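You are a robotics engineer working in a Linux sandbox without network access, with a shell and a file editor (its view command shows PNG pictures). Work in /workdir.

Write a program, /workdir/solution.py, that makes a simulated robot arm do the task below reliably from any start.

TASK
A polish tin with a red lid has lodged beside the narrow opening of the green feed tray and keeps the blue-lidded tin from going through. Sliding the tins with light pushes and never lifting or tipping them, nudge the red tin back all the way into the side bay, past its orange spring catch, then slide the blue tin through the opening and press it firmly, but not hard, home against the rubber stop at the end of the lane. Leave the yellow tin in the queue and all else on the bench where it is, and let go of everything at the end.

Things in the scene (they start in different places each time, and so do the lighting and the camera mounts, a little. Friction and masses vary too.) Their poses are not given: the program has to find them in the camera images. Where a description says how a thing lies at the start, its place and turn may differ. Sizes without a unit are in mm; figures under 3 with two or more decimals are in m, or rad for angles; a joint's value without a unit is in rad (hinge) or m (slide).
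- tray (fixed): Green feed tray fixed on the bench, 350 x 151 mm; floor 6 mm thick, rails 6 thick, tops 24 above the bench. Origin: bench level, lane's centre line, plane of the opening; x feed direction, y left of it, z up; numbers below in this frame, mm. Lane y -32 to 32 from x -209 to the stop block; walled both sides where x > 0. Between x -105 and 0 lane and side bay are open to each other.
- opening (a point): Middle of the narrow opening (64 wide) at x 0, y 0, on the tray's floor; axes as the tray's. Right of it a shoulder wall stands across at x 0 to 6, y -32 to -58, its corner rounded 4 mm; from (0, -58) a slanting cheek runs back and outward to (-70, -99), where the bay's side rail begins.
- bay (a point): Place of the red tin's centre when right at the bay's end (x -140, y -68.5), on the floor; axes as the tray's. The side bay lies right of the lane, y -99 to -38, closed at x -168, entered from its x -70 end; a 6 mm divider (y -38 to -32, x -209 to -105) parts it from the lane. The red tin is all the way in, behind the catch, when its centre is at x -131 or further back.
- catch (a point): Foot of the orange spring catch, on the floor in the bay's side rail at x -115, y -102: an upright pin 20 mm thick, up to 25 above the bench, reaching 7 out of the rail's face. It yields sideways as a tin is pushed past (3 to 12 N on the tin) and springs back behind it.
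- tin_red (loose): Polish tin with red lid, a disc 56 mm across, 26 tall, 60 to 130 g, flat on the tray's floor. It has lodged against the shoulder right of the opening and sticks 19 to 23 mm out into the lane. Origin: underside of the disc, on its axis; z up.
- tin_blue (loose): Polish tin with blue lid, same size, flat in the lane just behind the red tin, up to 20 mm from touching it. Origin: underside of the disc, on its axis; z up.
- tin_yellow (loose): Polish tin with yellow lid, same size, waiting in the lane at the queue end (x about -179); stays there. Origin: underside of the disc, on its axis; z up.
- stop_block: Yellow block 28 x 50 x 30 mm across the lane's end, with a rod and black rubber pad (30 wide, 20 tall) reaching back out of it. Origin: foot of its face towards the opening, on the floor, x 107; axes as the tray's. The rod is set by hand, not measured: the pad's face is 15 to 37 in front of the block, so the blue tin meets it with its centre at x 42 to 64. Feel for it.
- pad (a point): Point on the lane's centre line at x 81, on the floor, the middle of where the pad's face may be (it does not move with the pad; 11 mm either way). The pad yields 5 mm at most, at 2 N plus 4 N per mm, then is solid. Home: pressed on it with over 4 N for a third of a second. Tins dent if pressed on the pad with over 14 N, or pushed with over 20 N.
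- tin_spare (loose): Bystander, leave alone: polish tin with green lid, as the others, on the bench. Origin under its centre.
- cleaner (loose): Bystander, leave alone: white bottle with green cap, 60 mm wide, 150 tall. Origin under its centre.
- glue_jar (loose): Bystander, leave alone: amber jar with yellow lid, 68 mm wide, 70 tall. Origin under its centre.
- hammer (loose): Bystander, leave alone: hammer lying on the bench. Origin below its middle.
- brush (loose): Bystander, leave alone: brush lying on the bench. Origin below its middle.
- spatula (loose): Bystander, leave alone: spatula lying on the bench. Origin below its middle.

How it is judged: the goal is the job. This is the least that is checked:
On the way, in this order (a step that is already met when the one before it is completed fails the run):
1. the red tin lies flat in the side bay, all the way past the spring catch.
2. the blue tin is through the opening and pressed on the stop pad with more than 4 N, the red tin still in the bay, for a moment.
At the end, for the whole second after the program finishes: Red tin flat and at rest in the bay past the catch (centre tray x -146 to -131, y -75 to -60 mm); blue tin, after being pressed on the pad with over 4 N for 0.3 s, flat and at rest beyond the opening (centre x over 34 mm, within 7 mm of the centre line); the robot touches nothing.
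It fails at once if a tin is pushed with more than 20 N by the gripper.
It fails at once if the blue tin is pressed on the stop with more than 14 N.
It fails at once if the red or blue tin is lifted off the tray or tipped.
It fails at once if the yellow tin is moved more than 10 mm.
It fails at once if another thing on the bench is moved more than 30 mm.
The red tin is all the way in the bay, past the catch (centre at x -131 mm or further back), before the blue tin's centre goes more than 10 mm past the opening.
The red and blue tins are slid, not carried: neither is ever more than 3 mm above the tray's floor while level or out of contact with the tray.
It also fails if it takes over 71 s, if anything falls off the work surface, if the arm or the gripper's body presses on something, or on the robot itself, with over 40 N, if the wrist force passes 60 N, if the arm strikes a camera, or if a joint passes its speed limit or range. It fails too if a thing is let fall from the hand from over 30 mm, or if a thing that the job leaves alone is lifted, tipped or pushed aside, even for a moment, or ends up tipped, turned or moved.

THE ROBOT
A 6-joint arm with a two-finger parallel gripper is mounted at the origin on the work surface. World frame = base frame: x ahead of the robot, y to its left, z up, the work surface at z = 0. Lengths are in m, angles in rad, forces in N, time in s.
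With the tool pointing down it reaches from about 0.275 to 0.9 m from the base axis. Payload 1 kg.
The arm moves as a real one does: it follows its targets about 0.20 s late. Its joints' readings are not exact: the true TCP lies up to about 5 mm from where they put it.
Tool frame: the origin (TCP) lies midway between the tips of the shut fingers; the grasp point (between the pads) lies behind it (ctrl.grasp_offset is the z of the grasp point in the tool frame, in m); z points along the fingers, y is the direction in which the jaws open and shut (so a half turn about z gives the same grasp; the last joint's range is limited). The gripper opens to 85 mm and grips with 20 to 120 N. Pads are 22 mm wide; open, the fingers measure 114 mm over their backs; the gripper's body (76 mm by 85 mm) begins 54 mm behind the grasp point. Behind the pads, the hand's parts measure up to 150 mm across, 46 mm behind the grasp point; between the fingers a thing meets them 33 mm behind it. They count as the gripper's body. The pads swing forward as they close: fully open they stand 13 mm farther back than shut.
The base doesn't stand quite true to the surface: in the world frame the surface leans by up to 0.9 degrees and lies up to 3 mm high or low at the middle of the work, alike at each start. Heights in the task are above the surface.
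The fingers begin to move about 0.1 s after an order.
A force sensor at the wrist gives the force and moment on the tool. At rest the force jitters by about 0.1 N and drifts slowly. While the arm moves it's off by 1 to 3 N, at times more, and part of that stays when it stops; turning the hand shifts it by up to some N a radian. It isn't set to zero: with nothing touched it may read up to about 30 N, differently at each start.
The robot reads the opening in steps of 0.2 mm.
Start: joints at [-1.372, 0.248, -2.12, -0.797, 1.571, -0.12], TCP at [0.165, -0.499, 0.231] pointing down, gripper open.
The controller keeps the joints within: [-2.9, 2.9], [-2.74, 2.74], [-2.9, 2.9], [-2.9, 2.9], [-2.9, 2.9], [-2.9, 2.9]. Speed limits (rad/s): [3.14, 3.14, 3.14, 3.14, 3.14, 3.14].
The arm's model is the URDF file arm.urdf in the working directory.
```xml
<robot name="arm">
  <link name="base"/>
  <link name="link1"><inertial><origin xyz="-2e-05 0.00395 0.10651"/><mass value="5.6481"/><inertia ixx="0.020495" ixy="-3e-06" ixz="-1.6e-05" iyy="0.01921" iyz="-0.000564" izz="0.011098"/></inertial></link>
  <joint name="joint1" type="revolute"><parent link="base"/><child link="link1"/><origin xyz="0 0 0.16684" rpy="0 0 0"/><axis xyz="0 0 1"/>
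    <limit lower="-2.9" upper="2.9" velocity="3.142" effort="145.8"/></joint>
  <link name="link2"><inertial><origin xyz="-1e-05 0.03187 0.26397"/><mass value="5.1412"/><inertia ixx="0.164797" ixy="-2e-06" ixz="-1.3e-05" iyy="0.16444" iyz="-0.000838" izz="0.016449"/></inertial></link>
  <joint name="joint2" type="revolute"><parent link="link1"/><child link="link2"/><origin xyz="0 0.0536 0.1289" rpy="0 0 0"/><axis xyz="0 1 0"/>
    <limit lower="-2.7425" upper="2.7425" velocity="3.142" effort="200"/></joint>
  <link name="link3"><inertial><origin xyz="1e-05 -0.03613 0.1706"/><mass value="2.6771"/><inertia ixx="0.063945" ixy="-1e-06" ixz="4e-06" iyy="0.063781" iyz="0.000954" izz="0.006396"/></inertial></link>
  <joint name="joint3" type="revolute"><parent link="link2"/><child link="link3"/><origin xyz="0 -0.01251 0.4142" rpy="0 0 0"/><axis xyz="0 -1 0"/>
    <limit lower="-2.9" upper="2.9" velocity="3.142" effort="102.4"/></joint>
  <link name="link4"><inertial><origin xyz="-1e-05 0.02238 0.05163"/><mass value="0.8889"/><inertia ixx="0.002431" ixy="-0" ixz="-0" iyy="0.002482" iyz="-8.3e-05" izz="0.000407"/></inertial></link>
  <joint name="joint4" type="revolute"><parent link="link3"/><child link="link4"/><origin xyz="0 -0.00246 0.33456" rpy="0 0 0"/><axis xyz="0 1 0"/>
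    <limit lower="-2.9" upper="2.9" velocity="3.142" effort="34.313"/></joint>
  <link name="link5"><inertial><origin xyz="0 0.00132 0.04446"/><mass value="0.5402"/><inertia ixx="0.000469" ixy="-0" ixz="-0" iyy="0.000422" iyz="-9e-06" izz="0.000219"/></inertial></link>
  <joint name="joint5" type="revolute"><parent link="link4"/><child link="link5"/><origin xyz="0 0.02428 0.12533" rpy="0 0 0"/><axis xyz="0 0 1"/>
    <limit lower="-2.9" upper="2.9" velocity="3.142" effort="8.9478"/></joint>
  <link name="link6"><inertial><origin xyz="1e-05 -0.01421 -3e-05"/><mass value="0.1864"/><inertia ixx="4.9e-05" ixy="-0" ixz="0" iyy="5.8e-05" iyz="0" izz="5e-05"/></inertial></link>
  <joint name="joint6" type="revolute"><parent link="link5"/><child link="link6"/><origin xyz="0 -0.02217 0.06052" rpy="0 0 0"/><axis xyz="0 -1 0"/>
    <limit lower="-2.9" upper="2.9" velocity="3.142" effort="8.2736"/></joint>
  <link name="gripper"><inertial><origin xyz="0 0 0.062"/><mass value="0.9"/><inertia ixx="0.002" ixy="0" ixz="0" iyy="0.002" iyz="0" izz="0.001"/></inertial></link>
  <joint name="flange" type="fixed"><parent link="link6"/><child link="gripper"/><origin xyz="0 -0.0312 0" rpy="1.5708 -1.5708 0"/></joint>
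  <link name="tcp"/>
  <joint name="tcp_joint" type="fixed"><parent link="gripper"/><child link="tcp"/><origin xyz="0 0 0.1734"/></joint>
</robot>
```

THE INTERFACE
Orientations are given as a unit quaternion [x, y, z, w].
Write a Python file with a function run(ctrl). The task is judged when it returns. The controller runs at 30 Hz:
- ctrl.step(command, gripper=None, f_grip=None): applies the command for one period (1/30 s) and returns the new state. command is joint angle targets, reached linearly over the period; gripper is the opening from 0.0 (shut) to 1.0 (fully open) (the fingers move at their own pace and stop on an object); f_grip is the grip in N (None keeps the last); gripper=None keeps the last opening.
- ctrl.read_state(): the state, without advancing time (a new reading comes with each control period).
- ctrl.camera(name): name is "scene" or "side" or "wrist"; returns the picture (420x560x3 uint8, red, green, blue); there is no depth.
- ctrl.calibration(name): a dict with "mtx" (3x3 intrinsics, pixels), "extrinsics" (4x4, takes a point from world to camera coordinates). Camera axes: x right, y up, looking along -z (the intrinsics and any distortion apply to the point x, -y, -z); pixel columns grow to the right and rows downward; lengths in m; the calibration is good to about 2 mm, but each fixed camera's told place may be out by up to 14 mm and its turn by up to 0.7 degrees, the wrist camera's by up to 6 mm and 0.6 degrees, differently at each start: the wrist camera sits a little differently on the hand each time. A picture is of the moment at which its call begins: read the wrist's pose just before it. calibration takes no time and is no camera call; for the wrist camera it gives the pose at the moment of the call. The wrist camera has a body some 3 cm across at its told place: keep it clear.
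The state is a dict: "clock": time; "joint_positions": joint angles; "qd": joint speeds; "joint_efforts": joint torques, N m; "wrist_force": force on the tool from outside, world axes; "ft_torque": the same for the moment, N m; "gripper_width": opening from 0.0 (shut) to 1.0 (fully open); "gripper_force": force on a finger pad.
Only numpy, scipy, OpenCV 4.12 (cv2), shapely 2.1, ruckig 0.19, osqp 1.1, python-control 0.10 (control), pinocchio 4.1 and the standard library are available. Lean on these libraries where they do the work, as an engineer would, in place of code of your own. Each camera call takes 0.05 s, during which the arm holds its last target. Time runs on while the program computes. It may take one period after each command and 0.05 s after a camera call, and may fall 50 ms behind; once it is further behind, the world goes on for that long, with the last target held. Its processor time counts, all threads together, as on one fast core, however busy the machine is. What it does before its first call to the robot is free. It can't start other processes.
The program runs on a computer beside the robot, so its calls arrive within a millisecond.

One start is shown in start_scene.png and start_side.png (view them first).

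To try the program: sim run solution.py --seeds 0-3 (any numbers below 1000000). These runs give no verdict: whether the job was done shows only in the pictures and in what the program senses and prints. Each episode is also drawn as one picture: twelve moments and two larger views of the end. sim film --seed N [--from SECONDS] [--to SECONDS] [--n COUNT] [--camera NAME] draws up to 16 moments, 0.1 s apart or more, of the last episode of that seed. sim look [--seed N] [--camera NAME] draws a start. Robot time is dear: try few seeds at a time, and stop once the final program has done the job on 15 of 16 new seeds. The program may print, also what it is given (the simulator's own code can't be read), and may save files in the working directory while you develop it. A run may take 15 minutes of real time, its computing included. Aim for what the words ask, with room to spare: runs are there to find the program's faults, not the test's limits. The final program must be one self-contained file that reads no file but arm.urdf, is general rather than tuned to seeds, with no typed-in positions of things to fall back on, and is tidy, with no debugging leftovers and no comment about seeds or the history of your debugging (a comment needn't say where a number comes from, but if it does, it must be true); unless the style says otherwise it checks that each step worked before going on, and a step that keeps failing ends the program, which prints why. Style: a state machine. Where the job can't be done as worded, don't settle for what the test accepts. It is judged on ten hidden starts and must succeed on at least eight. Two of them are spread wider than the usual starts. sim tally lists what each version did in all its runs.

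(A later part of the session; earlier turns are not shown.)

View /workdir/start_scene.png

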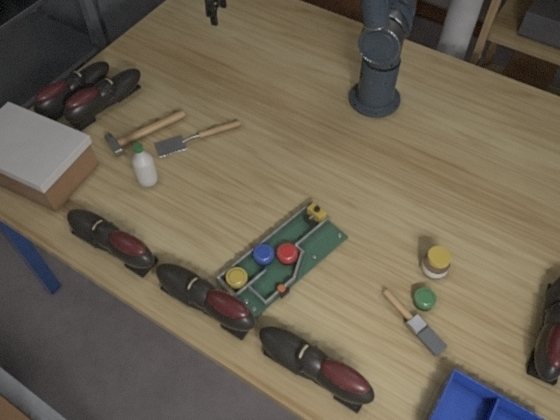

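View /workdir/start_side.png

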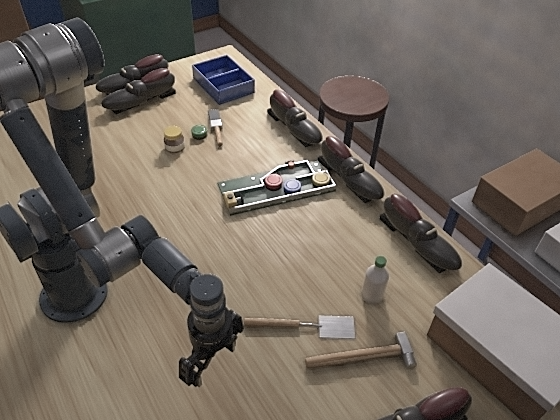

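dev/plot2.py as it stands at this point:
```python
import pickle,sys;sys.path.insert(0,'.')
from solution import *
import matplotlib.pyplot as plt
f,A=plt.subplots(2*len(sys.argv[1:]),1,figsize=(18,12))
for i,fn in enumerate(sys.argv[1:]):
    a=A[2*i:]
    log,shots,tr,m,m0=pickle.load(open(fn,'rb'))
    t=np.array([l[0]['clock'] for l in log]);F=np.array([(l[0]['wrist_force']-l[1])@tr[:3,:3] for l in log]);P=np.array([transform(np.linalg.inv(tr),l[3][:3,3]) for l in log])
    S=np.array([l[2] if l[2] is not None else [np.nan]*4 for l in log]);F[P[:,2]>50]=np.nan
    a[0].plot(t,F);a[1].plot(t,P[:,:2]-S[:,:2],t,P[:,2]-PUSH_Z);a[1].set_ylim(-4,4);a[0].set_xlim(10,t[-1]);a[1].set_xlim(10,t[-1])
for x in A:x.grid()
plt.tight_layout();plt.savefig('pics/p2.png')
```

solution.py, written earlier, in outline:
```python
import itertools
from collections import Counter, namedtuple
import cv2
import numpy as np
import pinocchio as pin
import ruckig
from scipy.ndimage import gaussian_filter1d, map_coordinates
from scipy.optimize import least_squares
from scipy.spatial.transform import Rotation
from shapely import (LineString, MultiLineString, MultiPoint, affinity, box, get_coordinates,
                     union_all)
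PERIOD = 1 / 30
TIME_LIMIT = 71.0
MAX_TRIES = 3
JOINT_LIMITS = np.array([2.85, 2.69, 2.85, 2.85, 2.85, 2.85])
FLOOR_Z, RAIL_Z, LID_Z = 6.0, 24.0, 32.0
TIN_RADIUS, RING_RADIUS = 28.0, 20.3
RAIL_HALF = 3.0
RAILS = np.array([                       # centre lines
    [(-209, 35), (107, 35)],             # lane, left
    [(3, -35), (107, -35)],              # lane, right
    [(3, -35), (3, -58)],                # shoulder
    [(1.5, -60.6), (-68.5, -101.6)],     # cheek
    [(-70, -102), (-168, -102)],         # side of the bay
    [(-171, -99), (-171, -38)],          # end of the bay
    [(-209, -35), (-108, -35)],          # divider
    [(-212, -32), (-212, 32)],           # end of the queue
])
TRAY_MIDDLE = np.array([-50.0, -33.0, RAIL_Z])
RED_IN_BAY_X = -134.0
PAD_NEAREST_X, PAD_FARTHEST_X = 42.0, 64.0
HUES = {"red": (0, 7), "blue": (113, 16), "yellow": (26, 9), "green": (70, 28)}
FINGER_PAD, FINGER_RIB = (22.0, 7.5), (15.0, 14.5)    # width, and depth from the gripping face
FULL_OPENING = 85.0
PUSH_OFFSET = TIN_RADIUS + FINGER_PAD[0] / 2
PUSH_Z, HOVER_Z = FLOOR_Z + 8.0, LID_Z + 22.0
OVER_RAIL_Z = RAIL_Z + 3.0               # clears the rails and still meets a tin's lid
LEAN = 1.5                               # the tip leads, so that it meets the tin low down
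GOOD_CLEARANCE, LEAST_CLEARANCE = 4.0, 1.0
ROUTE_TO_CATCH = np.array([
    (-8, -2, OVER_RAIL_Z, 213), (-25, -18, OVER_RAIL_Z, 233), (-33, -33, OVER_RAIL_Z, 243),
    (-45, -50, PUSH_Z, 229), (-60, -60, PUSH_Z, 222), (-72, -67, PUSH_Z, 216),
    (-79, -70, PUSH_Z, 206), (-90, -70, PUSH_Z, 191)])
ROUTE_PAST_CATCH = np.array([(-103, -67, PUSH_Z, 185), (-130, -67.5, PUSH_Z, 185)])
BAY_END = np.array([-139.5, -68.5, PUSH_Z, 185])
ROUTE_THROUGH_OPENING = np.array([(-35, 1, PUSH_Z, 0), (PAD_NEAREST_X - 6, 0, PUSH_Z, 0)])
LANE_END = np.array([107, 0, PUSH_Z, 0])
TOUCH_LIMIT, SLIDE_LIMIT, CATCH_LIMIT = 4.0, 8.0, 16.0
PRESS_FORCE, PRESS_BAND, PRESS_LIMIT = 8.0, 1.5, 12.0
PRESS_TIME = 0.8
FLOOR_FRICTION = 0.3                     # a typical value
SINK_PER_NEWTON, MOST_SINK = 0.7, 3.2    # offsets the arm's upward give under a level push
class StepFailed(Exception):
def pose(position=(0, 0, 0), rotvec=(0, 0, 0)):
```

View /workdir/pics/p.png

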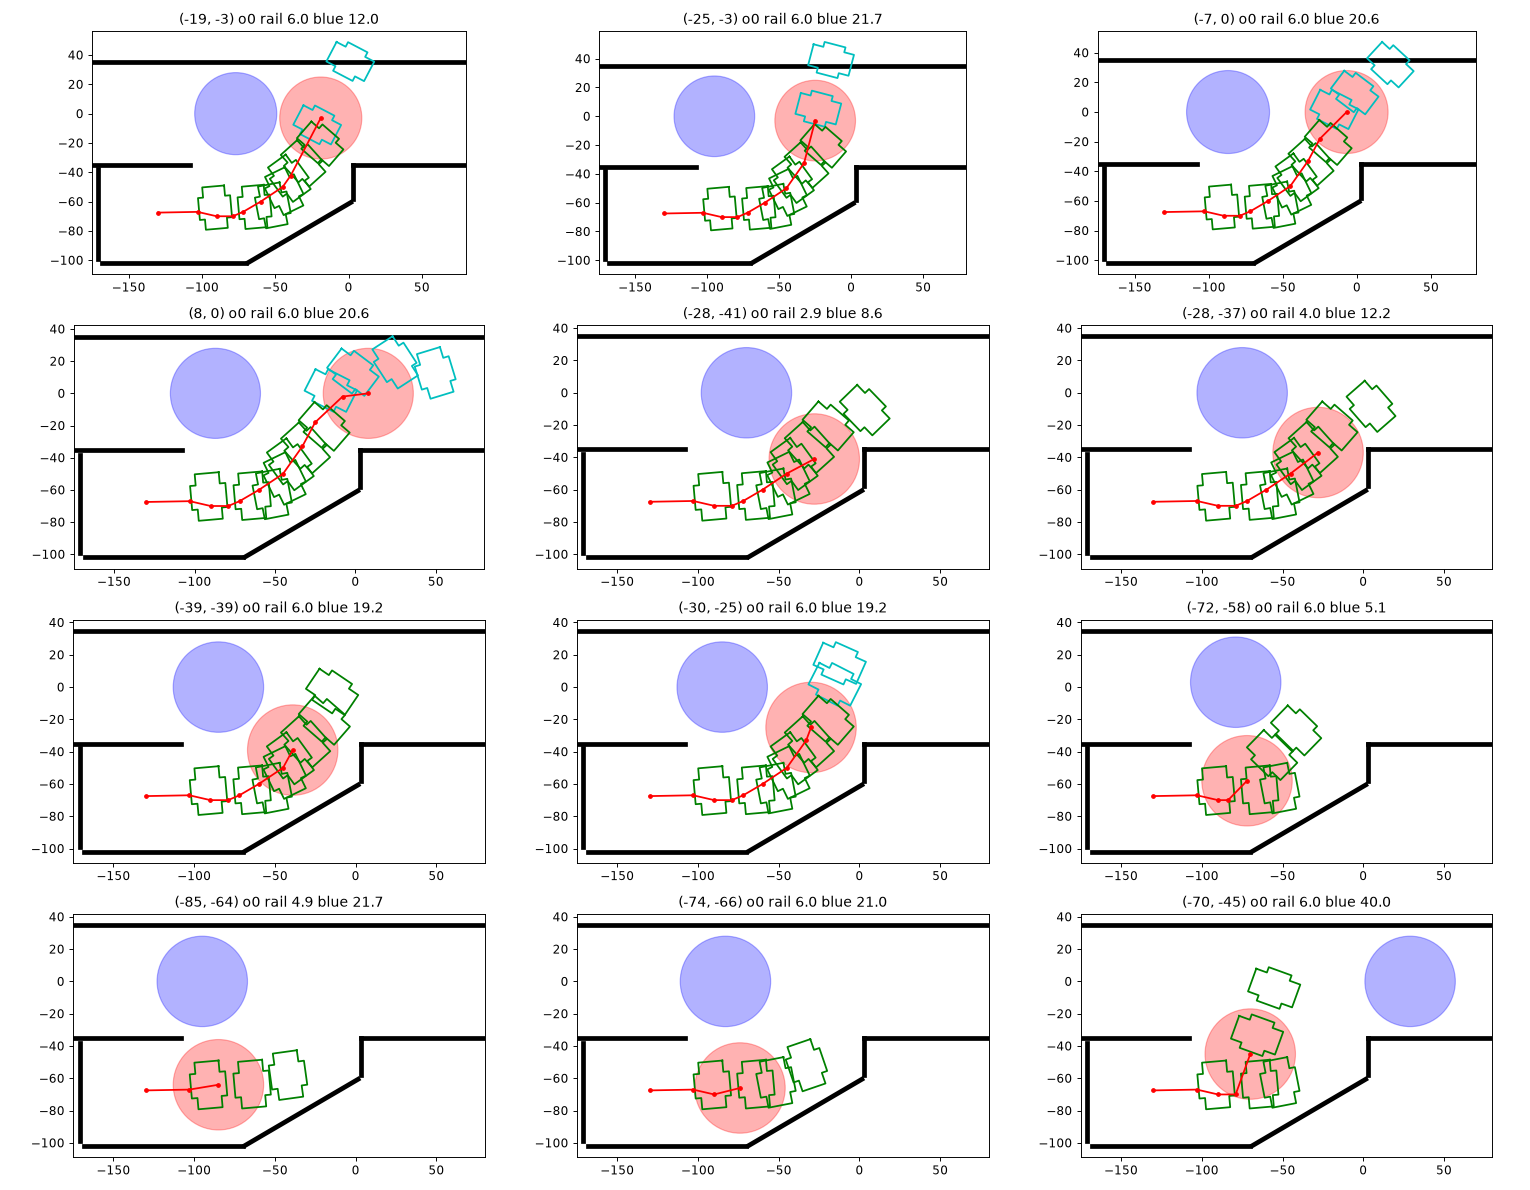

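```bash
cd /workdir; mv data/log* data/old; cat solution.py dev/tail.py > dev/logged.py; for s in 204 223 235; do sim run dev/logged.py --seeds $s; done; python3 dev/plot2.py data/log*; sim film --seed 204 --from 11.5 --to 18 --n 12 --camera wrist
```

View /workdir/pics/p2.png

```text
seed 204: stopped at 8.87 s: the program stopped with an error, or used up its computing time (8.87 s, 0.46 s of it while the program computed)
  peaks (forces smoothed over 0.04 s; joint_speed as a share of its limit): {'wrist_N': 1.45, 'joint_speed': 0.62}
  printed:
    Traceback (most recent call last):
      File "/workdir/dev/logged.py", line 727, in run
        job.run()
        ~~~~~~~^^
      File "/workdir/dev/logged.py", line 602, in run
        state = state()
      File "/workdir/dev/logged.py", line 660, in survey
        self.tray, self.mount = calibrate(shots, self.tray, self.mount)
                                ~~~~~~~~~^^^^^^^^^^^^^^^^^^^^^^^^^^^^^^
      File "/workdir/dev/logged.py", line 355, in calibrate
        guesses = [view_from(shot, tray @ align_rails(view), mount)
                                   ~~~~~^~~~~~~~~~~~~~~~~~~
    ValueError: setting an array element with a sequence. The requested array has an inhomogeneous shape after 1 dimensions. The detected shape was (2,) + inhomogeneous part.
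    data/log_5321_544.pkl [532.2  54.5   0. ] [  0.   0. 170.] [0. 0. 0.]
seed 204 drawn, picture: /workdir/pics/film_10_204.png
1 run
seed 223: stopped at 8.37 s: the program stopped with an error, or used up its computing time (8.37 s, 0.42 s of it while the program computed)
  peaks (forces smoothed over 0.04 s; joint_speed as a share of its limit): {'wrist_N': 1.43, 'joint_speed': 0.62}
  printed:
    Traceback (most recent call last):
      File "/workdir/dev/logged.py", line 727, in run
        job.run()
        ~~~~~~~^^
      File "/workdir/dev/logged.py", line 602, in run
        state = state()
      File "/workdir/dev/logged.py", line 660, in survey
        self.tray, self.mount = calibrate(shots, self.tray, self.mount)
                                ~~~~~~~~~^^^^^^^^^^^^^^^^^^^^^^^^^^^^^^
      File "/workdir/dev/logged.py", line 355, in calibrate
        guesses = [view_from(shot, tray @ align_rails(view), mount)
                                   ~~~~~^~~~~~~~~~~~~~~~~~~
    ValueError: setting an array element with a sequence. The requested array has an inhomogeneous shape after 1 dimensions. The detected shape was (2,) + inhomogeneous part.
    data/log_5182_1344.pkl [ 518.2 -134.4    0. ] [  0.   0. 173.] [0. 0. 0.]
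seed 223 drawn, picture: /workdir/pics/film_11_223.png
1 run
seed 235: stopped at 8.90 s: the program stopped with an error, or used up its computing time (8.9 s, 0.45 s of it while the program computed)
  peaks (forces smoothed over 0.04 s; joint_speed as a share of its limit): {'wrist_N': 1.46, 'joint_speed': 0.62}
  printed:
    Traceback (most recent call last):
      File "/workdir/dev/logged.py", line 727, in run
        job.run()
        ~~~~~~~^^
      File "/workdir/dev/logged.py", line 602, in run
        state = state()
      File "/workdir/dev/logged.py", line 660, in survey
        self.tray, self.mount = calibrate(shots, self.tray, self.mount)
                                ~~~~~~~~~^^^^^^^^^^^^^^^^^^^^^^^^^^^^^^
      File "/workdir/dev/logged.py", line 355, in calibrate
        guesses = [view_from(shot, tray @ align_rails(view), mount)
                                   ~~~~~^~~~~~~~~~~~~~~~~~~
    ValueError: setting an array element with a sequence. The requested array has an inhomogeneous shape after 1 dimensions. The detected shape was (2,) + inhomogeneous part.
    data/log_5342_1202.pkl [534.3 120.2   0. ] [  0.   0. 170.] [0. 0. 0.]
seed 235 drawn, picture: /workdir/pics/film_12_235.png
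1 run
picture: /workdir/pics/part_2_204.png
```

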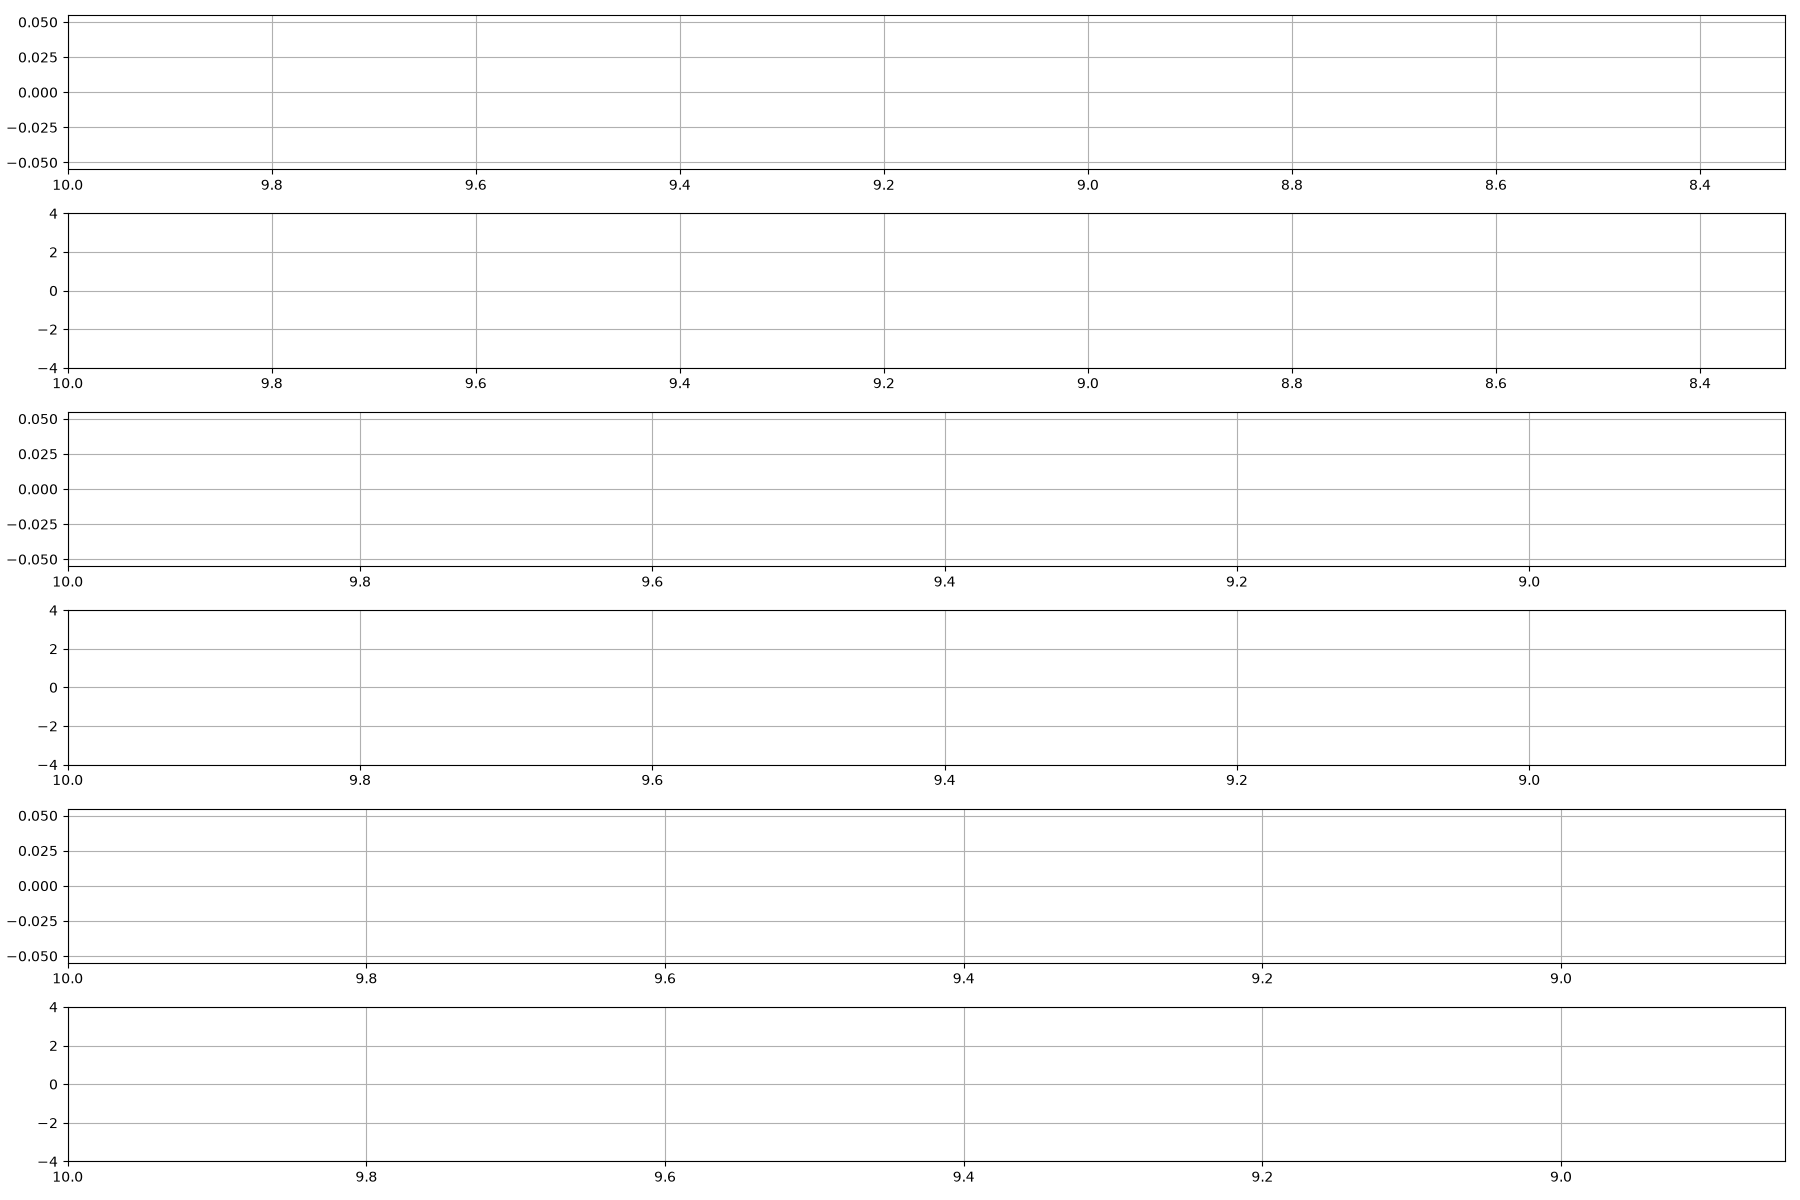

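```bash
cd /workdir; sed -i 's/tray @ align_rails(view), mount/tray @ align_rails(view)[0], mount/' solution.py; mv data/log* data/old
cat > dev/t5.py <<'EOF'
import pickle,sys,glob;sys.path.insert(0,'.')
from solution import *
for f in glob.glob('data/old/log*'):
    log,shots,tr,m,m0=pickle.load(open(f,'rb'));S=[Shot(*s) for s in shots[:4]]
    T=rough_tray(view_from(S[0],np.eye(4),m0));c=align_rails(view_from(S[0],T,m0))[1];T,M=calibrate(S,T,m0)
    print(round(c),T[:3,3].round(1),(M-m0)[:3,3].round(1),{k:v.round(1).tolist() for k,v in find_tins([view_from(s,T,M) for s in S]).items()})
EOF
python3 dev/t5.py && { cat solution.py dev/tail.py > dev/logged.py; sim run dev/logged.py --seeds 204;  sim film --seed 204 --from 11.5 --to 18 --n 12 --camera wrist; }
```

```text
48 [528.9  52.4  -1.1] [ 1.   1.7 -0.6] {'red': [-17.7, -0.5], 'blue': [-80.5, 2.1], 'yellow': [-180.3, -1.6]}
44 [581.9 -49.9  -0. ] [ 3.2 -3.4  3.5] {'red': [-30.9, -37.6], 'blue': [-85.7, 2.9], 'yellow': [-178.8, -2.7]}
48 [ 5.975e+02 -5.630e+01 -3.000e-01] [2.7 2.6 2.6] {'red': [-34.4, -39.7], 'blue': [-85.4, -0.8], 'yellow': [-179.0, 1.2]}
47 [ 6.277e+02 -5.920e+01  4.000e-01] [-1.  -0.1 -3.6] {'red': [-32.4, -39.7], 'blue': [-81.7, 1.3], 'yellow': [-179.6, 2.0]}
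45 [ 5.533e+02 -4.490e+01 -5.000e-01] [-0.2 -0.9  3.8] {'red': [-36.2, -39.6], 'blue': [-83.3, -0.4], 'yellow': [-179.7, 0.8]}
47 [ 5.174e+02 -1.383e+02 -5.000e-01] [ 3.6 -1.2 -1.1] {'red': [-3.9, -0.4], 'blue': [-88.1, 2.4], 'yellow': [-178.6, 0.6]}
41 [ 5.755e+02  3.210e+01 -5.000e-01] [ 4.5 -1.   0.8] {'red': [-32.5, -38.5], 'blue': [-88.8, 1.9], 'yellow': [-179.7, 1.4]}
45 [530.8 115.8  -1. ] [0.7 3.4 2.6] {'red': [-72.2, -57.5], 'blue': [-81.2, 1.4], 'yellow': [-178.8, -1.0]}
48 [ 5.645e+02 -1.820e+01 -5.000e-01] [-3.6 -1.7 -1.3] {'red': [-36.3, -39.9], 'blue': [-91.4, 3.3], 'yellow': [-179.7, 3.3]}
seed 204: ran (47.24 s, 0.82 s of it while the program computed)
  peaks (forces smoothed over 0.04 s; joint_speed as a share of its limit): {'wrist_N': 9.71, 'joint_speed': 0.63}
  printed:
    [  8.8 s] tins: red (-17.7, -0.5), blue (-80.5, 2.1), yellow (-180.3, -1.6)
    [ 27.3 s] tins: red (-140.0, -67.0), blue (-80.7, 2.2), yellow (-180.3, -1.7)
    [ 41.9 s] pressed the blue tin home with 7.8 N at x 49.6
    [ 45.9 s] tins: red (-140.0, -67.4), blue (47.9, 0.8), yellow (-180.4, -1.4)
    [ 45.9 s] done: the red tin is in the bay and the blue tin is home
    data/log_5289_523.pkl [528.9  52.4  -1.1] [-1.3000e-01  4.1000e-01  1.7007e+02] [ 1.   1.7 -0.6]
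seed 204 drawn, picture: /workdir/pics/film_13_204.png
1 run
picture: /workdir/pics/part_3_204.png
```

View /workdir/pics/part_3_204.png

```bash
cd /workdir; for s in 223 235; do sim run dev/logged.py --seeds $s; done; python3 dev/plot2.py data/log*
```

View /workdir/pics/p2.png

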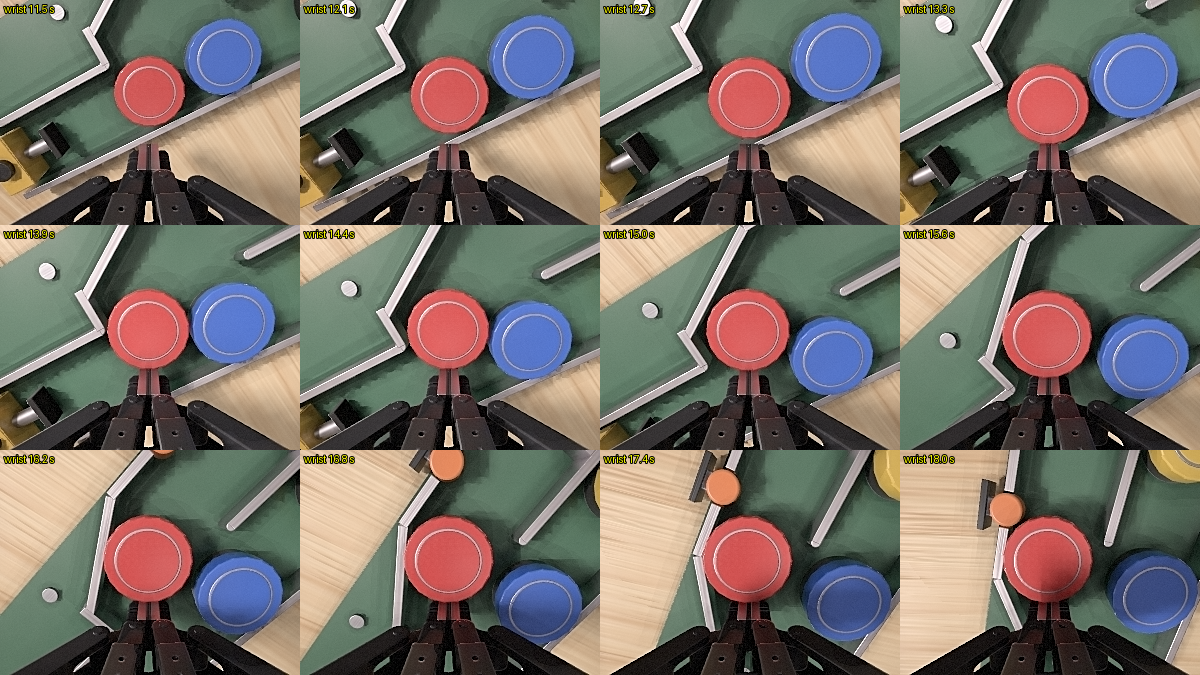

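```text
seed 223: ran (48.78 s, 0.9 s of it while the program computed)
  peaks (forces smoothed over 0.04 s; joint_speed as a share of its limit): {'wrist_N': 9.5, 'joint_speed': 0.63}
  printed:
    [  8.3 s] tins: red (-3.9, -0.4), blue (-88.1, 2.4), yellow (-178.6, 0.6)
    [ 27.4 s] tins: red (-139.9, -67.1), blue (-87.7, 2.0), yellow (-178.5, 0.4)
    [ 43.3 s] pressed the blue tin home with 7.8 N at x 55.3
    [ 47.4 s] tins: red (-139.9, -67.3), blue (53.8, 0.7), yellow (-178.5, 0.4)
    [ 47.4 s] done: the red tin is in the bay and the blue tin is home
    data/log_5173_1383.pkl [ 5.174e+02 -1.383e+02 -5.000e-01] [-7.0000e-02  4.4000e-01  1.7291e+02] [ 3.6 -1.2 -1.1]
seed 223 drawn, picture: /workdir/pics/film_14_223.png
1 run
seed 235: ran (44.76 s, 0.84 s of it while the program computed)
  peaks (forces smoothed over 0.04 s; joint_speed as a share of its limit): {'wrist_N': 9.46, 'joint_speed': 0.63}
  printed:
    [  8.8 s] tins: red (-72.2, -57.5), blue (-81.2, 1.4), yellow (-178.8, -1.0)
    [ 24.8 s] tins: red (-139.6, -67.5), blue (-81.2, 1.6), yellow (-178.9, -1.0)
    [ 39.5 s] pressed the blue tin home with 7.7 N at x 50.1
    [ 43.4 s] tins: red (-139.5, -67.1), blue (48.2, 1.2), yellow (-179.0, -0.9)
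    [ 43.4 s] done: the red tin is in the bay and the blue tin is home
    data/log_5308_1157.pkl [530.8 115.8  -1. ] [1.0000e-01 3.9000e-01 1.7174e+02] [0.7 3.4 2.6]
seed 235 drawn, picture: /workdir/pics/film_15_235.png
1 run
```

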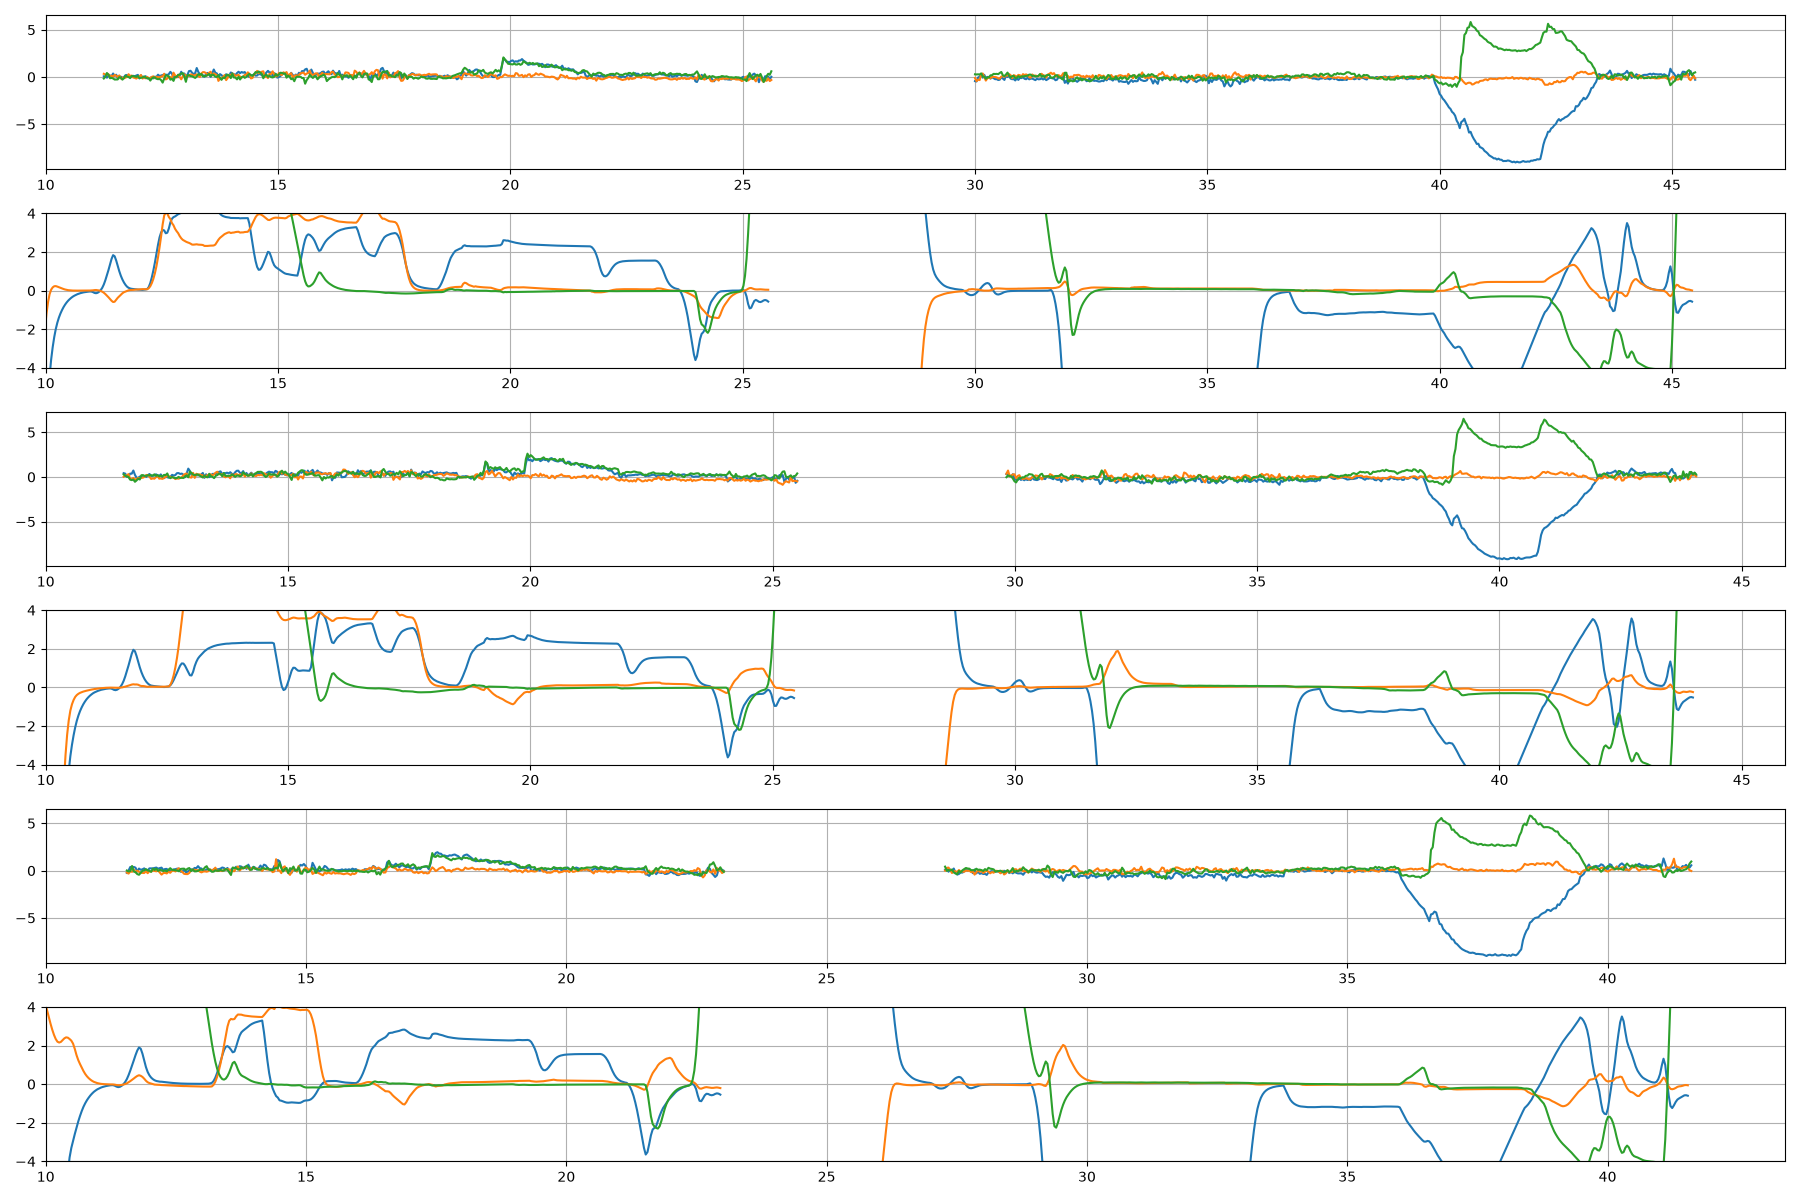

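```bash
cd /workdir; sed -n '1,165p;445,720p' solution.py; awk 'length>100' solution.py; python3 -m pyflakes solution.py
```

```text
"""Clear the jammed feed tray: red tin into the side bay, blue tin home against the stop.

A fixed camera finds the tray roughly. Wrist pictures of its rails then give both the tray's
pose and the wrist camera's true mount. The tins are pushed low down, with the flat edge of
the shut fingers, under a force guard, and are looked at again after each push.

Lengths are in mm, forces in N and headings in degrees. Places are in the tray's frame unless
said otherwise; poses are 4x4 matrices.
"""
import itertools
from collections import Counter, namedtuple

import cv2
import numpy as np
import pinocchio as pin
import ruckig
from scipy.ndimage import gaussian_filter1d, map_coordinates
from scipy.optimize import least_squares
from scipy.spatial.transform import Rotation
from shapely import (LineString, MultiLineString, MultiPoint, affinity, box, get_coordinates,
                     union_all)

PERIOD = 1 / 30
TIME_LIMIT = 71.0
MAX_TRIES = 3
JOINT_LIMITS = np.array([2.85, 2.69, 2.85, 2.85, 2.85, 2.85])

# The tray and the tins.
FLOOR_Z, RAIL_Z, LID_Z = 6.0, 24.0, 32.0
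TIN_RADIUS, RING_RADIUS = 28.0, 20.3
RAIL_HALF = 3.0
RAILS = np.array([                       # centre lines
    [(-209, 35), (107, 35)],             # lane, left
    [(3, -35), (107, -35)],              # lane, right
    [(3, -35), (3, -58)],                # shoulder
    [(1.5, -60.6), (-68.5, -101.6)],     # cheek
    [(-70, -102), (-168, -102)],         # side of the bay
    [(-171, -99), (-171, -38)],          # end of the bay
    [(-209, -35), (-108, -35)],          # divider
    [(-212, -32), (-212, 32)],           # end of the queue
])
TRAY_MIDDLE = np.array([-50.0, -33.0, RAIL_Z])
RED_IN_BAY_X = -134.0
PAD_NEAREST_X, PAD_FARTHEST_X = 42.0, 64.0
HUES = {"red": (0, 7), "blue": (113, 16), "yellow": (26, 9), "green": (70, 28)}

# The pusher. Seen from above, each finger is a pad with a narrower rib on its back.
FINGER_PAD, FINGER_RIB = (22.0, 7.5), (15.0, 14.5)    # width, and depth from the gripping face
FULL_OPENING = 85.0
PUSH_OFFSET = TIN_RADIUS + FINGER_PAD[0] / 2
PUSH_Z, HOVER_Z = FLOOR_Z + 8.0, LID_Z + 22.0
OVER_RAIL_Z = RAIL_Z + 3.0               # clears the rails and still meets a tin's lid
LEAN = 1.5                               # the tip leads, so that it meets the tin low down
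GOOD_CLEARANCE, LEAST_CLEARANCE = 4.0, 1.0

# Routes: x and y of the tin's centre, with the pusher's height and heading there.
ROUTE_TO_CATCH = np.array([
    (-8, -2, OVER_RAIL_Z, 213), (-25, -18, OVER_RAIL_Z, 233), (-33, -33, OVER_RAIL_Z, 243),
    (-45, -50, PUSH_Z, 229), (-60, -60, PUSH_Z, 222), (-72, -67, PUSH_Z, 216),
    (-79, -70, PUSH_Z, 206), (-90, -70, PUSH_Z, 191)])
ROUTE_PAST_CATCH = np.array([(-103, -67, PUSH_Z, 185), (-130, -67.5, PUSH_Z, 185)])
BAY_END = np.array([-139.5, -68.5, PUSH_Z, 185])
ROUTE_THROUGH_OPENING = np.array([(-35, 1, PUSH_Z, 0), (PAD_NEAREST_X - 6, 0, PUSH_Z, 0)])
LANE_END = np.array([107, 0, PUSH_Z, 0])

# Forces.
TOUCH_LIMIT, SLIDE_LIMIT, CATCH_LIMIT = 4.0, 8.0, 16.0
PRESS_FORCE, PRESS_BAND, PRESS_LIMIT = 8.0, 1.5, 12.0
PRESS_TIME = 0.8
FLOOR_FRICTION = 0.3                     # a typical value
SINK_PER_NEWTON, MOST_SINK = 0.7, 3.2    # offsets the arm's upward give under a level push


class StepFailed(Exception):
    """A step did not have the effect it should have had."""


# ---------------------------------------------------------------- geometry

def pose(position=(0, 0, 0), rotvec=(0, 0, 0)):
    result = np.eye(4)
    result[:3, :3] = Rotation.from_rotvec(rotvec, degrees=True).as_matrix()
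    result[:3, 3] = position
    return result


def transform(matrix, points):
    return points @ matrix[:3, :3].T + matrix[:3, 3]


def at_height(xy, z):
    return np.concatenate([xy, np.full(xy.shape[:-1] + (1,), z)], axis=-1)


def direction(heading):
    return np.array([np.cos(np.radians(heading)), np.sin(np.radians(heading))])


def bearing(vector):
    return np.degrees(np.arctan2(vector[1], vector[0]))


def wrap(angle):
    return (angle + 180) % 360 - 180


def hand_down(position, heading):
    """Tool pose with the fingers pointing down and the tool's x axis along the heading."""
    return pose(position, (0, 0, heading)) @ pose(rotvec=(180, 0, 0))


def behind(x, y, z, heading, gap=0.0):
    """Stance (x, y, z, heading) of the pusher behind a tin whose centre is at x, y."""
    return np.r_[(x, y) - (PUSH_OFFSET + gap) * direction(heading), z, heading]


def ahead_of(tin, route, margin=8.0):
    """The points of a route that the tin has yet to reach."""
    return [point for point in route if (point[:2] - tin) @ direction(point[3]) > margin]


def join_red_route(tin, heading):
    """The way on to the catch. A tin on the lane's side of it is first pushed straight onto it."""
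    route = ahead_of(tin, ROUTE_TO_CATCH)
    if not route or (tin - route[0][:2]) @ direction(route[0][3] - 90) < 3:
        return route
    ray = LineString([tin, tin + 60 * direction(heading)])
    crossings = get_coordinates(ray.intersection(LineString(ROUTE_TO_CATCH[:, :2])))
    if len(crossings) == 0:
        return route
    join = min(crossings, key=lambda point: np.linalg.norm(point - tin))
    return [np.r_[join, route[0][2], heading]] + ahead_of(join, route[:-1], 2) + route[-1:]


def footprint(opening):
    return union_all([box(-width / 2, side * opening / 2, width / 2, side * (opening / 2 + depth))
                      for width, depth in (FINGER_PAD, FINGER_RIB) for side in (-1, 1)])


def plan_entry(tins, colour, goal):
    """Stance and opening with which to set the fingers down behind a tin, clear of all.

    Shut fingers that face the goal are preferred. Where two tins stand close, parted fingers
    fit on either side of the narrowest place between them.
    """
    rails = MultiLineString(RAILS.tolist())
    centres = MultiPoint(list(tins.values()))
    way = goal[:2] + 10 * direction(goal[3]) - tins[colour]
    wanted = goal[3] + wrap(bearing(way) - goal[3])
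    options = []
    for opening in (0, 22, 28):
        outline = footprint(opening)
        bulge = TIN_RADIUS - np.sqrt(TIN_RADIUS**2 - (opening / 2)**2)
        for turn, gap in itertools.product(range(-27, 28, 3), (1.2, 2, 2.8, 3.5, 4.5)):
            stance = behind(*tins[colour], goal[2], wanted + turn, gap - bulge)
            shape = affinity.translate(affinity.rotate(outline, stance[3]), *stance[:2])
            clearance = min(shape.distance(centres) - TIN_RADIUS, GOOD_CLEARANCE)
            if goal[2] < RAIL_Z:
                clearance = min(shape.distance(rails) - RAIL_HALF, clearance)
            if clearance >= LEAST_CLEARANCE:
                options.append((clearance - 0.06 * abs(turn) - 0.03 * opening, stance, opening))
    if not options:
        raise StepFailed(f"no room for the fingers behind the {colour} tin")
    return max(options, key=lambda option: option[0])[1:]


    def shoot(self):
        self.state = self.ctrl.read_state()
        mtx = np.array(self.ctrl.calibration("wrist")["mtx"])
        return Shot(self.ctrl.camera("wrist"), mtx, self.tool())


class Pusher:
    """Guarded moves of the fingertips in the tray, from one stance to the next."""

    def __init__(self, arm, tray, entry):
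        self.arm, self.tray, self.entry = arm, tray, entry
        self.stance = np.r_[entry[:2], HOVER_Z, entry[3]]
        # Either edge of the fingers will do: take the one that turns the wrist less.
        turn = wrap(entry[3] + bearing(tray[:2, 0]) - bearing(tray[:2, 3]))
        self.edge = pose(rotvec=(0, LEAN, 0)) @ pose(rotvec=(0, 0, 180 * (abs(turn) > 90)))

    def tool(self, stance):
        return self.tray @ hand_down(stance[:3], stance[3]) @ self.edge

    def go(self, stance):
        self.stance = stance
        self.arm.servo(self.tool(stance))

    def position(self):
        return transform(np.linalg.inv(self.tray), self.arm.tool()[:3, 3])

    def tin(self):
        """Centre of a tin that the pusher is touching."""
        return self.position()[:2] + PUSH_OFFSET * direction(self.stance[3])

    def follow(self, stances, speed, limit=np.inf):
        """Move through the stances, slower as the force grows; False if it reaches the limit."""
        path = np.vstack([self.stance, stances])
        lengths = np.linalg.norm(np.diff(path, axis=0) * (1, 1, 1, 0.3), axis=1)
        marks = np.r_[0, np.cumsum(lengths)]
        done = pace = 0.0
        while done < marks[-1]:
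            load = np.linalg.norm(self.arm.force()) / limit
            if load > 1:
                self.go(np.r_[self.position(), self.stance[3]])
                return False
            pace = min(pace + 4 * speed * PERIOD, np.sqrt(8 * speed * (marks[-1] - done)),
                       speed * np.clip(1.3 - 1.5 * load, 0.15, 1))
            done += pace * PERIOD
            self.go(np.array([np.interp(done, marks, column) for column in path.T]))
        return True

    def enter(self, opening):
        """Set the fingers down behind the tin."""
        self.arm.opening = opening
        self.arm.move(self.tool(self.stance))
        self.arm.await_fingers()
        self.arm.tare()
        x, y, _, heading = self.stance
        if not (self.follow([(x, y, LID_Z + 5, heading)], 50, SLIDE_LIMIT)
                and self.follow([self.entry], 18, TOUCH_LIMIT)):
            raise StepFailed("the fingers met something on the way down")

    def make_room(self, heading):
        """Nudge the tin on with parted fingers, then shut them behind it."""
        ahead = np.r_[direction(heading), 0, 0]
        if not (self.follow([self.stance + 16 * ahead], 20, SLIDE_LIMIT)
                and self.follow([self.stance - 8 * ahead], 20, SLIDE_LIMIT)):
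            raise StepFailed("the tin does not give way to a nudge")
        self.arm.settle()
        self.arm.opening = 0.0
        self.arm.await_fingers()

    def push(self, route, speed, limit):
        """Push the tin along what is left of the route; False if it is blocked."""
        tin = self.stance[:2] + PUSH_OFFSET * direction(self.stance[3])
        stances = [behind(*point) for point in ahead_of(tin, route, 2)]
        return not stances or self.follow(stances, speed, limit)

    def rezero(self):
        """Stop and zero the force reading, where the tin is still free to slide."""
        self.arm.settle()
        self.arm.tare()

    def lane_force(self):
        return -self.arm.force() @ self.tray[:3, 0]

    def creep(self, speed):
        """One step along the lane, aiming lower under load so that the tip does not ride up."""
        x, y, z, heading = self.stance
        aim = PUSH_Z - np.clip(SINK_PER_NEWTON * self.lane_force(), 0, MOST_SINK)
        self.go(np.array([x + speed * PERIOD, y, (z + aim) / 2, heading]))

    def press(self):
        """Feel along the lane for the pad and hold the tin on it; gives the force held."""
        deadline = self.arm.state["clock"] + 12
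        held = []
        while len(held) * PERIOD < PRESS_TIME:
            force = self.lane_force()
            if force > PRESS_LIMIT:
                raise StepFailed(f"the force on the blue tin jumped to {force:.1f} N")
            if self.tin()[0] > PAD_FARTHEST_X + 9 or self.arm.state["clock"] > deadline:
                raise StepFailed("no steady contact with the pad")
            force -= FLOOR_FRICTION * max(self.arm.force()[2], 0)    # what the floor takes up
            held = held + [force] if abs(force - PRESS_FORCE) < PRESS_BAND else []
            self.creep(min(6.0, PRESS_FORCE - force))
        return np.mean(held)

    def release(self):
        """Let the pad out gently, until it no longer pushes back."""
        for _ in range(round(3 / PERIOD)):
            if self.lane_force() < 1.2:
                return
            self.creep(-6.0)
        raise StepFailed("the force on the blue tin does not let up")

    def leave(self):
        """Back away from where the tip really is before rising, so as not to drag the tin up."""
        here = np.r_[self.position(), self.stance[3]]
        distance = min(7.0, np.linalg.norm(here[:2] - self.entry[:2]))
        self.follow([here, here - np.r_[distance * direction(here[3]), 0, 0]], 15)
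        self.arm.settle()
        self.follow([np.r_[self.stance[:2], HOVER_Z, self.stance[3]]], 80)


# ---------------------------------------------------------------- state machine

class Job:
    """Each state is a method that returns the next state, or raises StepFailed."""

    def __init__(self, ctrl):
        self.arm = Arm(ctrl)
        self.ctrl = ctrl
        self.mount = np.linalg.inv(self.arm.tool()) @ camera_pose(ctrl.calibration("wrist"))
        self.cameras = itertools.cycle(("scene", "side"))
        self.tray = None
        self.tins = {}
        self.pusher = None
        self.pressed_at = None

    def run(self):
        # State: the seconds it needs at the least, and where to go on if it fails.
        states = {
            self.find_tray: (1, self.find_tray),
            self.survey: (12, self.find_tray),
            self.steer_red: (10, self.inspect),
            self.latch_red: (8, self.inspect),
            self.feed_blue: (11, self.inspect),
            self.press_blue: (7, self.inspect),
            self.inspect: (4, self.inspect),
        }
        tries = Counter()
        state, trouble = self.find_tray, "none"
        while state is not None:
            needs, recovery = states[state]
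            tries[state] += 1
            if tries[state] > MAX_TRIES:
                return self.give_up(f"{state.__name__} keeps failing (last fault: {trouble})")
            if self.arm.state["clock"] + needs > TIME_LIMIT:
                return self.give_up(f"no time left for {state.__name__} (last fault: {trouble})")
            try:
                state = state()
                tries[self.inspect] = 0
            except StepFailed as failure:
                trouble = failure
                self.report(f"{state.__name__} failed: {failure}")
                self.let_go()
                state = recovery
        return self.report("done: the red tin is in the bay and the blue tin is home")

    def report(self, message):
        print(f"[{self.arm.state['clock']:5.1f} s] {message}")

    def give_up(self, reason):
        self.let_go()
        self.report(f"giving up: {reason}")

    def look(self, turn, roll=0.0, distance=330.0):
        """Wrist picture of the tray, the hand turned from the direction away from the base."""
        aim = transform(self.tray, TRAY_MIDDLE)
        tool = hand_down((0, 0, 0), bearing(aim) + turn) @ pose(rotvec=(roll, 0, 0))
        # The tray is put above the middle of the picture, clear of the fingers.
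        tool[:3, 3] = aim - transform(tool @ self.mount, np.array([0, 25, -distance]))
        self.arm.move(tool)
        return self.arm.shoot()

    def locate_tins(self, shots):
        seen = find_tins([view_from(shot, self.tray, self.mount) for shot in shots])
        self.report("tins: " + ", ".join(f"{name} ({x:.1f}, {y:.1f})"
                                         for name, (x, y) in seen.items()))
        self.tins.update(seen)
        if not ("red" in seen and "blue" in seen and "yellow" in self.tins):
            raise StepFailed("not all the tins can be seen in the tray")

    def get_behind(self, colour, route, end):
        goal = (ahead_of(self.tins[colour], route) + [end])[0]
        entry, opening = plan_entry(self.tins, colour, goal)
        self.pusher = Pusher(self.arm, self.tray, entry)
        self.pusher.enter(opening)
        if opening:
            self.pusher.make_room(goal[3])

    def let_go(self):
        if self.pusher is not None and self.pusher.stance[2] < HOVER_Z:
            self.pusher.leave()
        self.pusher = None
        self.arm.opening = 0.0

    def find_tray(self):
        name = next(self.cameras)
        calibration = self.ctrl.calibration(name)
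        self.tray = rough_tray(View(self.ctrl.camera(name), np.array(calibration["mtx"]),
                                    camera_pose(calibration)))
        return self.survey

    def survey(self):
        shots = [self.look(-85, distance=350)]
        self.tray = rough_tray(view_from(shots[0], np.eye(4), self.mount))
        shots += [self.look(-20, roll=20), self.look(20, roll=-20), self.look(85, distance=280)]
        self.tray, self.mount = calibrate(shots, self.tray, self.mount)
        self.locate_tins(shots)
        if self.tins["blue"][0] > 10:
            self.report("the blue tin starts beyond the opening, so the order cannot be as asked")
        return self.steer_red

    def steer_red(self):
        self.get_behind("red", [*ROUTE_TO_CATCH, *ROUTE_PAST_CATCH], BAY_END)
        route = join_red_route(self.tins["red"], self.pusher.entry[3])
        if not self.pusher.push(route, 25, SLIDE_LIMIT):
            raise StepFailed("the red tin stuck on its way to the bay")
        return self.latch_red

    def latch_red(self):
        self.pusher.rezero()
        if not self.pusher.push(ROUTE_PAST_CATCH, 12, CATCH_LIMIT):
            raise StepFailed("the catch does not yield to a safe push")
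        self.pusher.push([BAY_END], 8, TOUCH_LIMIT)    # the end wall may stop it early
        self.arm.settle()
        self.let_go()
        return self.inspect

    def feed_blue(self):
        self.get_behind("blue", ROUTE_THROUGH_OPENING, LANE_END)
        if not self.pusher.push(ROUTE_THROUGH_OPENING, 30, SLIDE_LIMIT):
            raise StepFailed("the blue tin stuck on its way through the opening")
        return self.press_blue

    def press_blue(self):
        self.pusher.rezero()
        force = self.pusher.press()
        x = self.pusher.tin()[0]
        if x < PAD_NEAREST_X - 3:
            raise StepFailed(f"the blue tin stopped at x {x:.0f}, short of the pad")
        self.pusher.release()
        self.pressed_at = x
        self.report(f"pressed the blue tin home with {force:.1f} N at x {x:.1f}")
        self.let_go()
        return self.inspect

    def inspect(self):
        """See where the tins are, with the tray across the picture, and choose what is next."""
        along = bearing(self.tray[:2, 0]) - bearing(transform(self.tray, TRAY_MIDDLE))
        self.locate_tins([self.look(along % 180 - 90, distance=300)])
        if self.tins["red"][0] > RED_IN_BAY_X or self.tins["red"][1] > -60:
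            return self.steer_red
        if self.pressed_at is None or self.tins["blue"][0] < self.pressed_at - 5.5:
            return self.feed_blue
        return None


def run(ctrl):
    cv2.setNumThreads(1)
    Job(ctrl).run()
```

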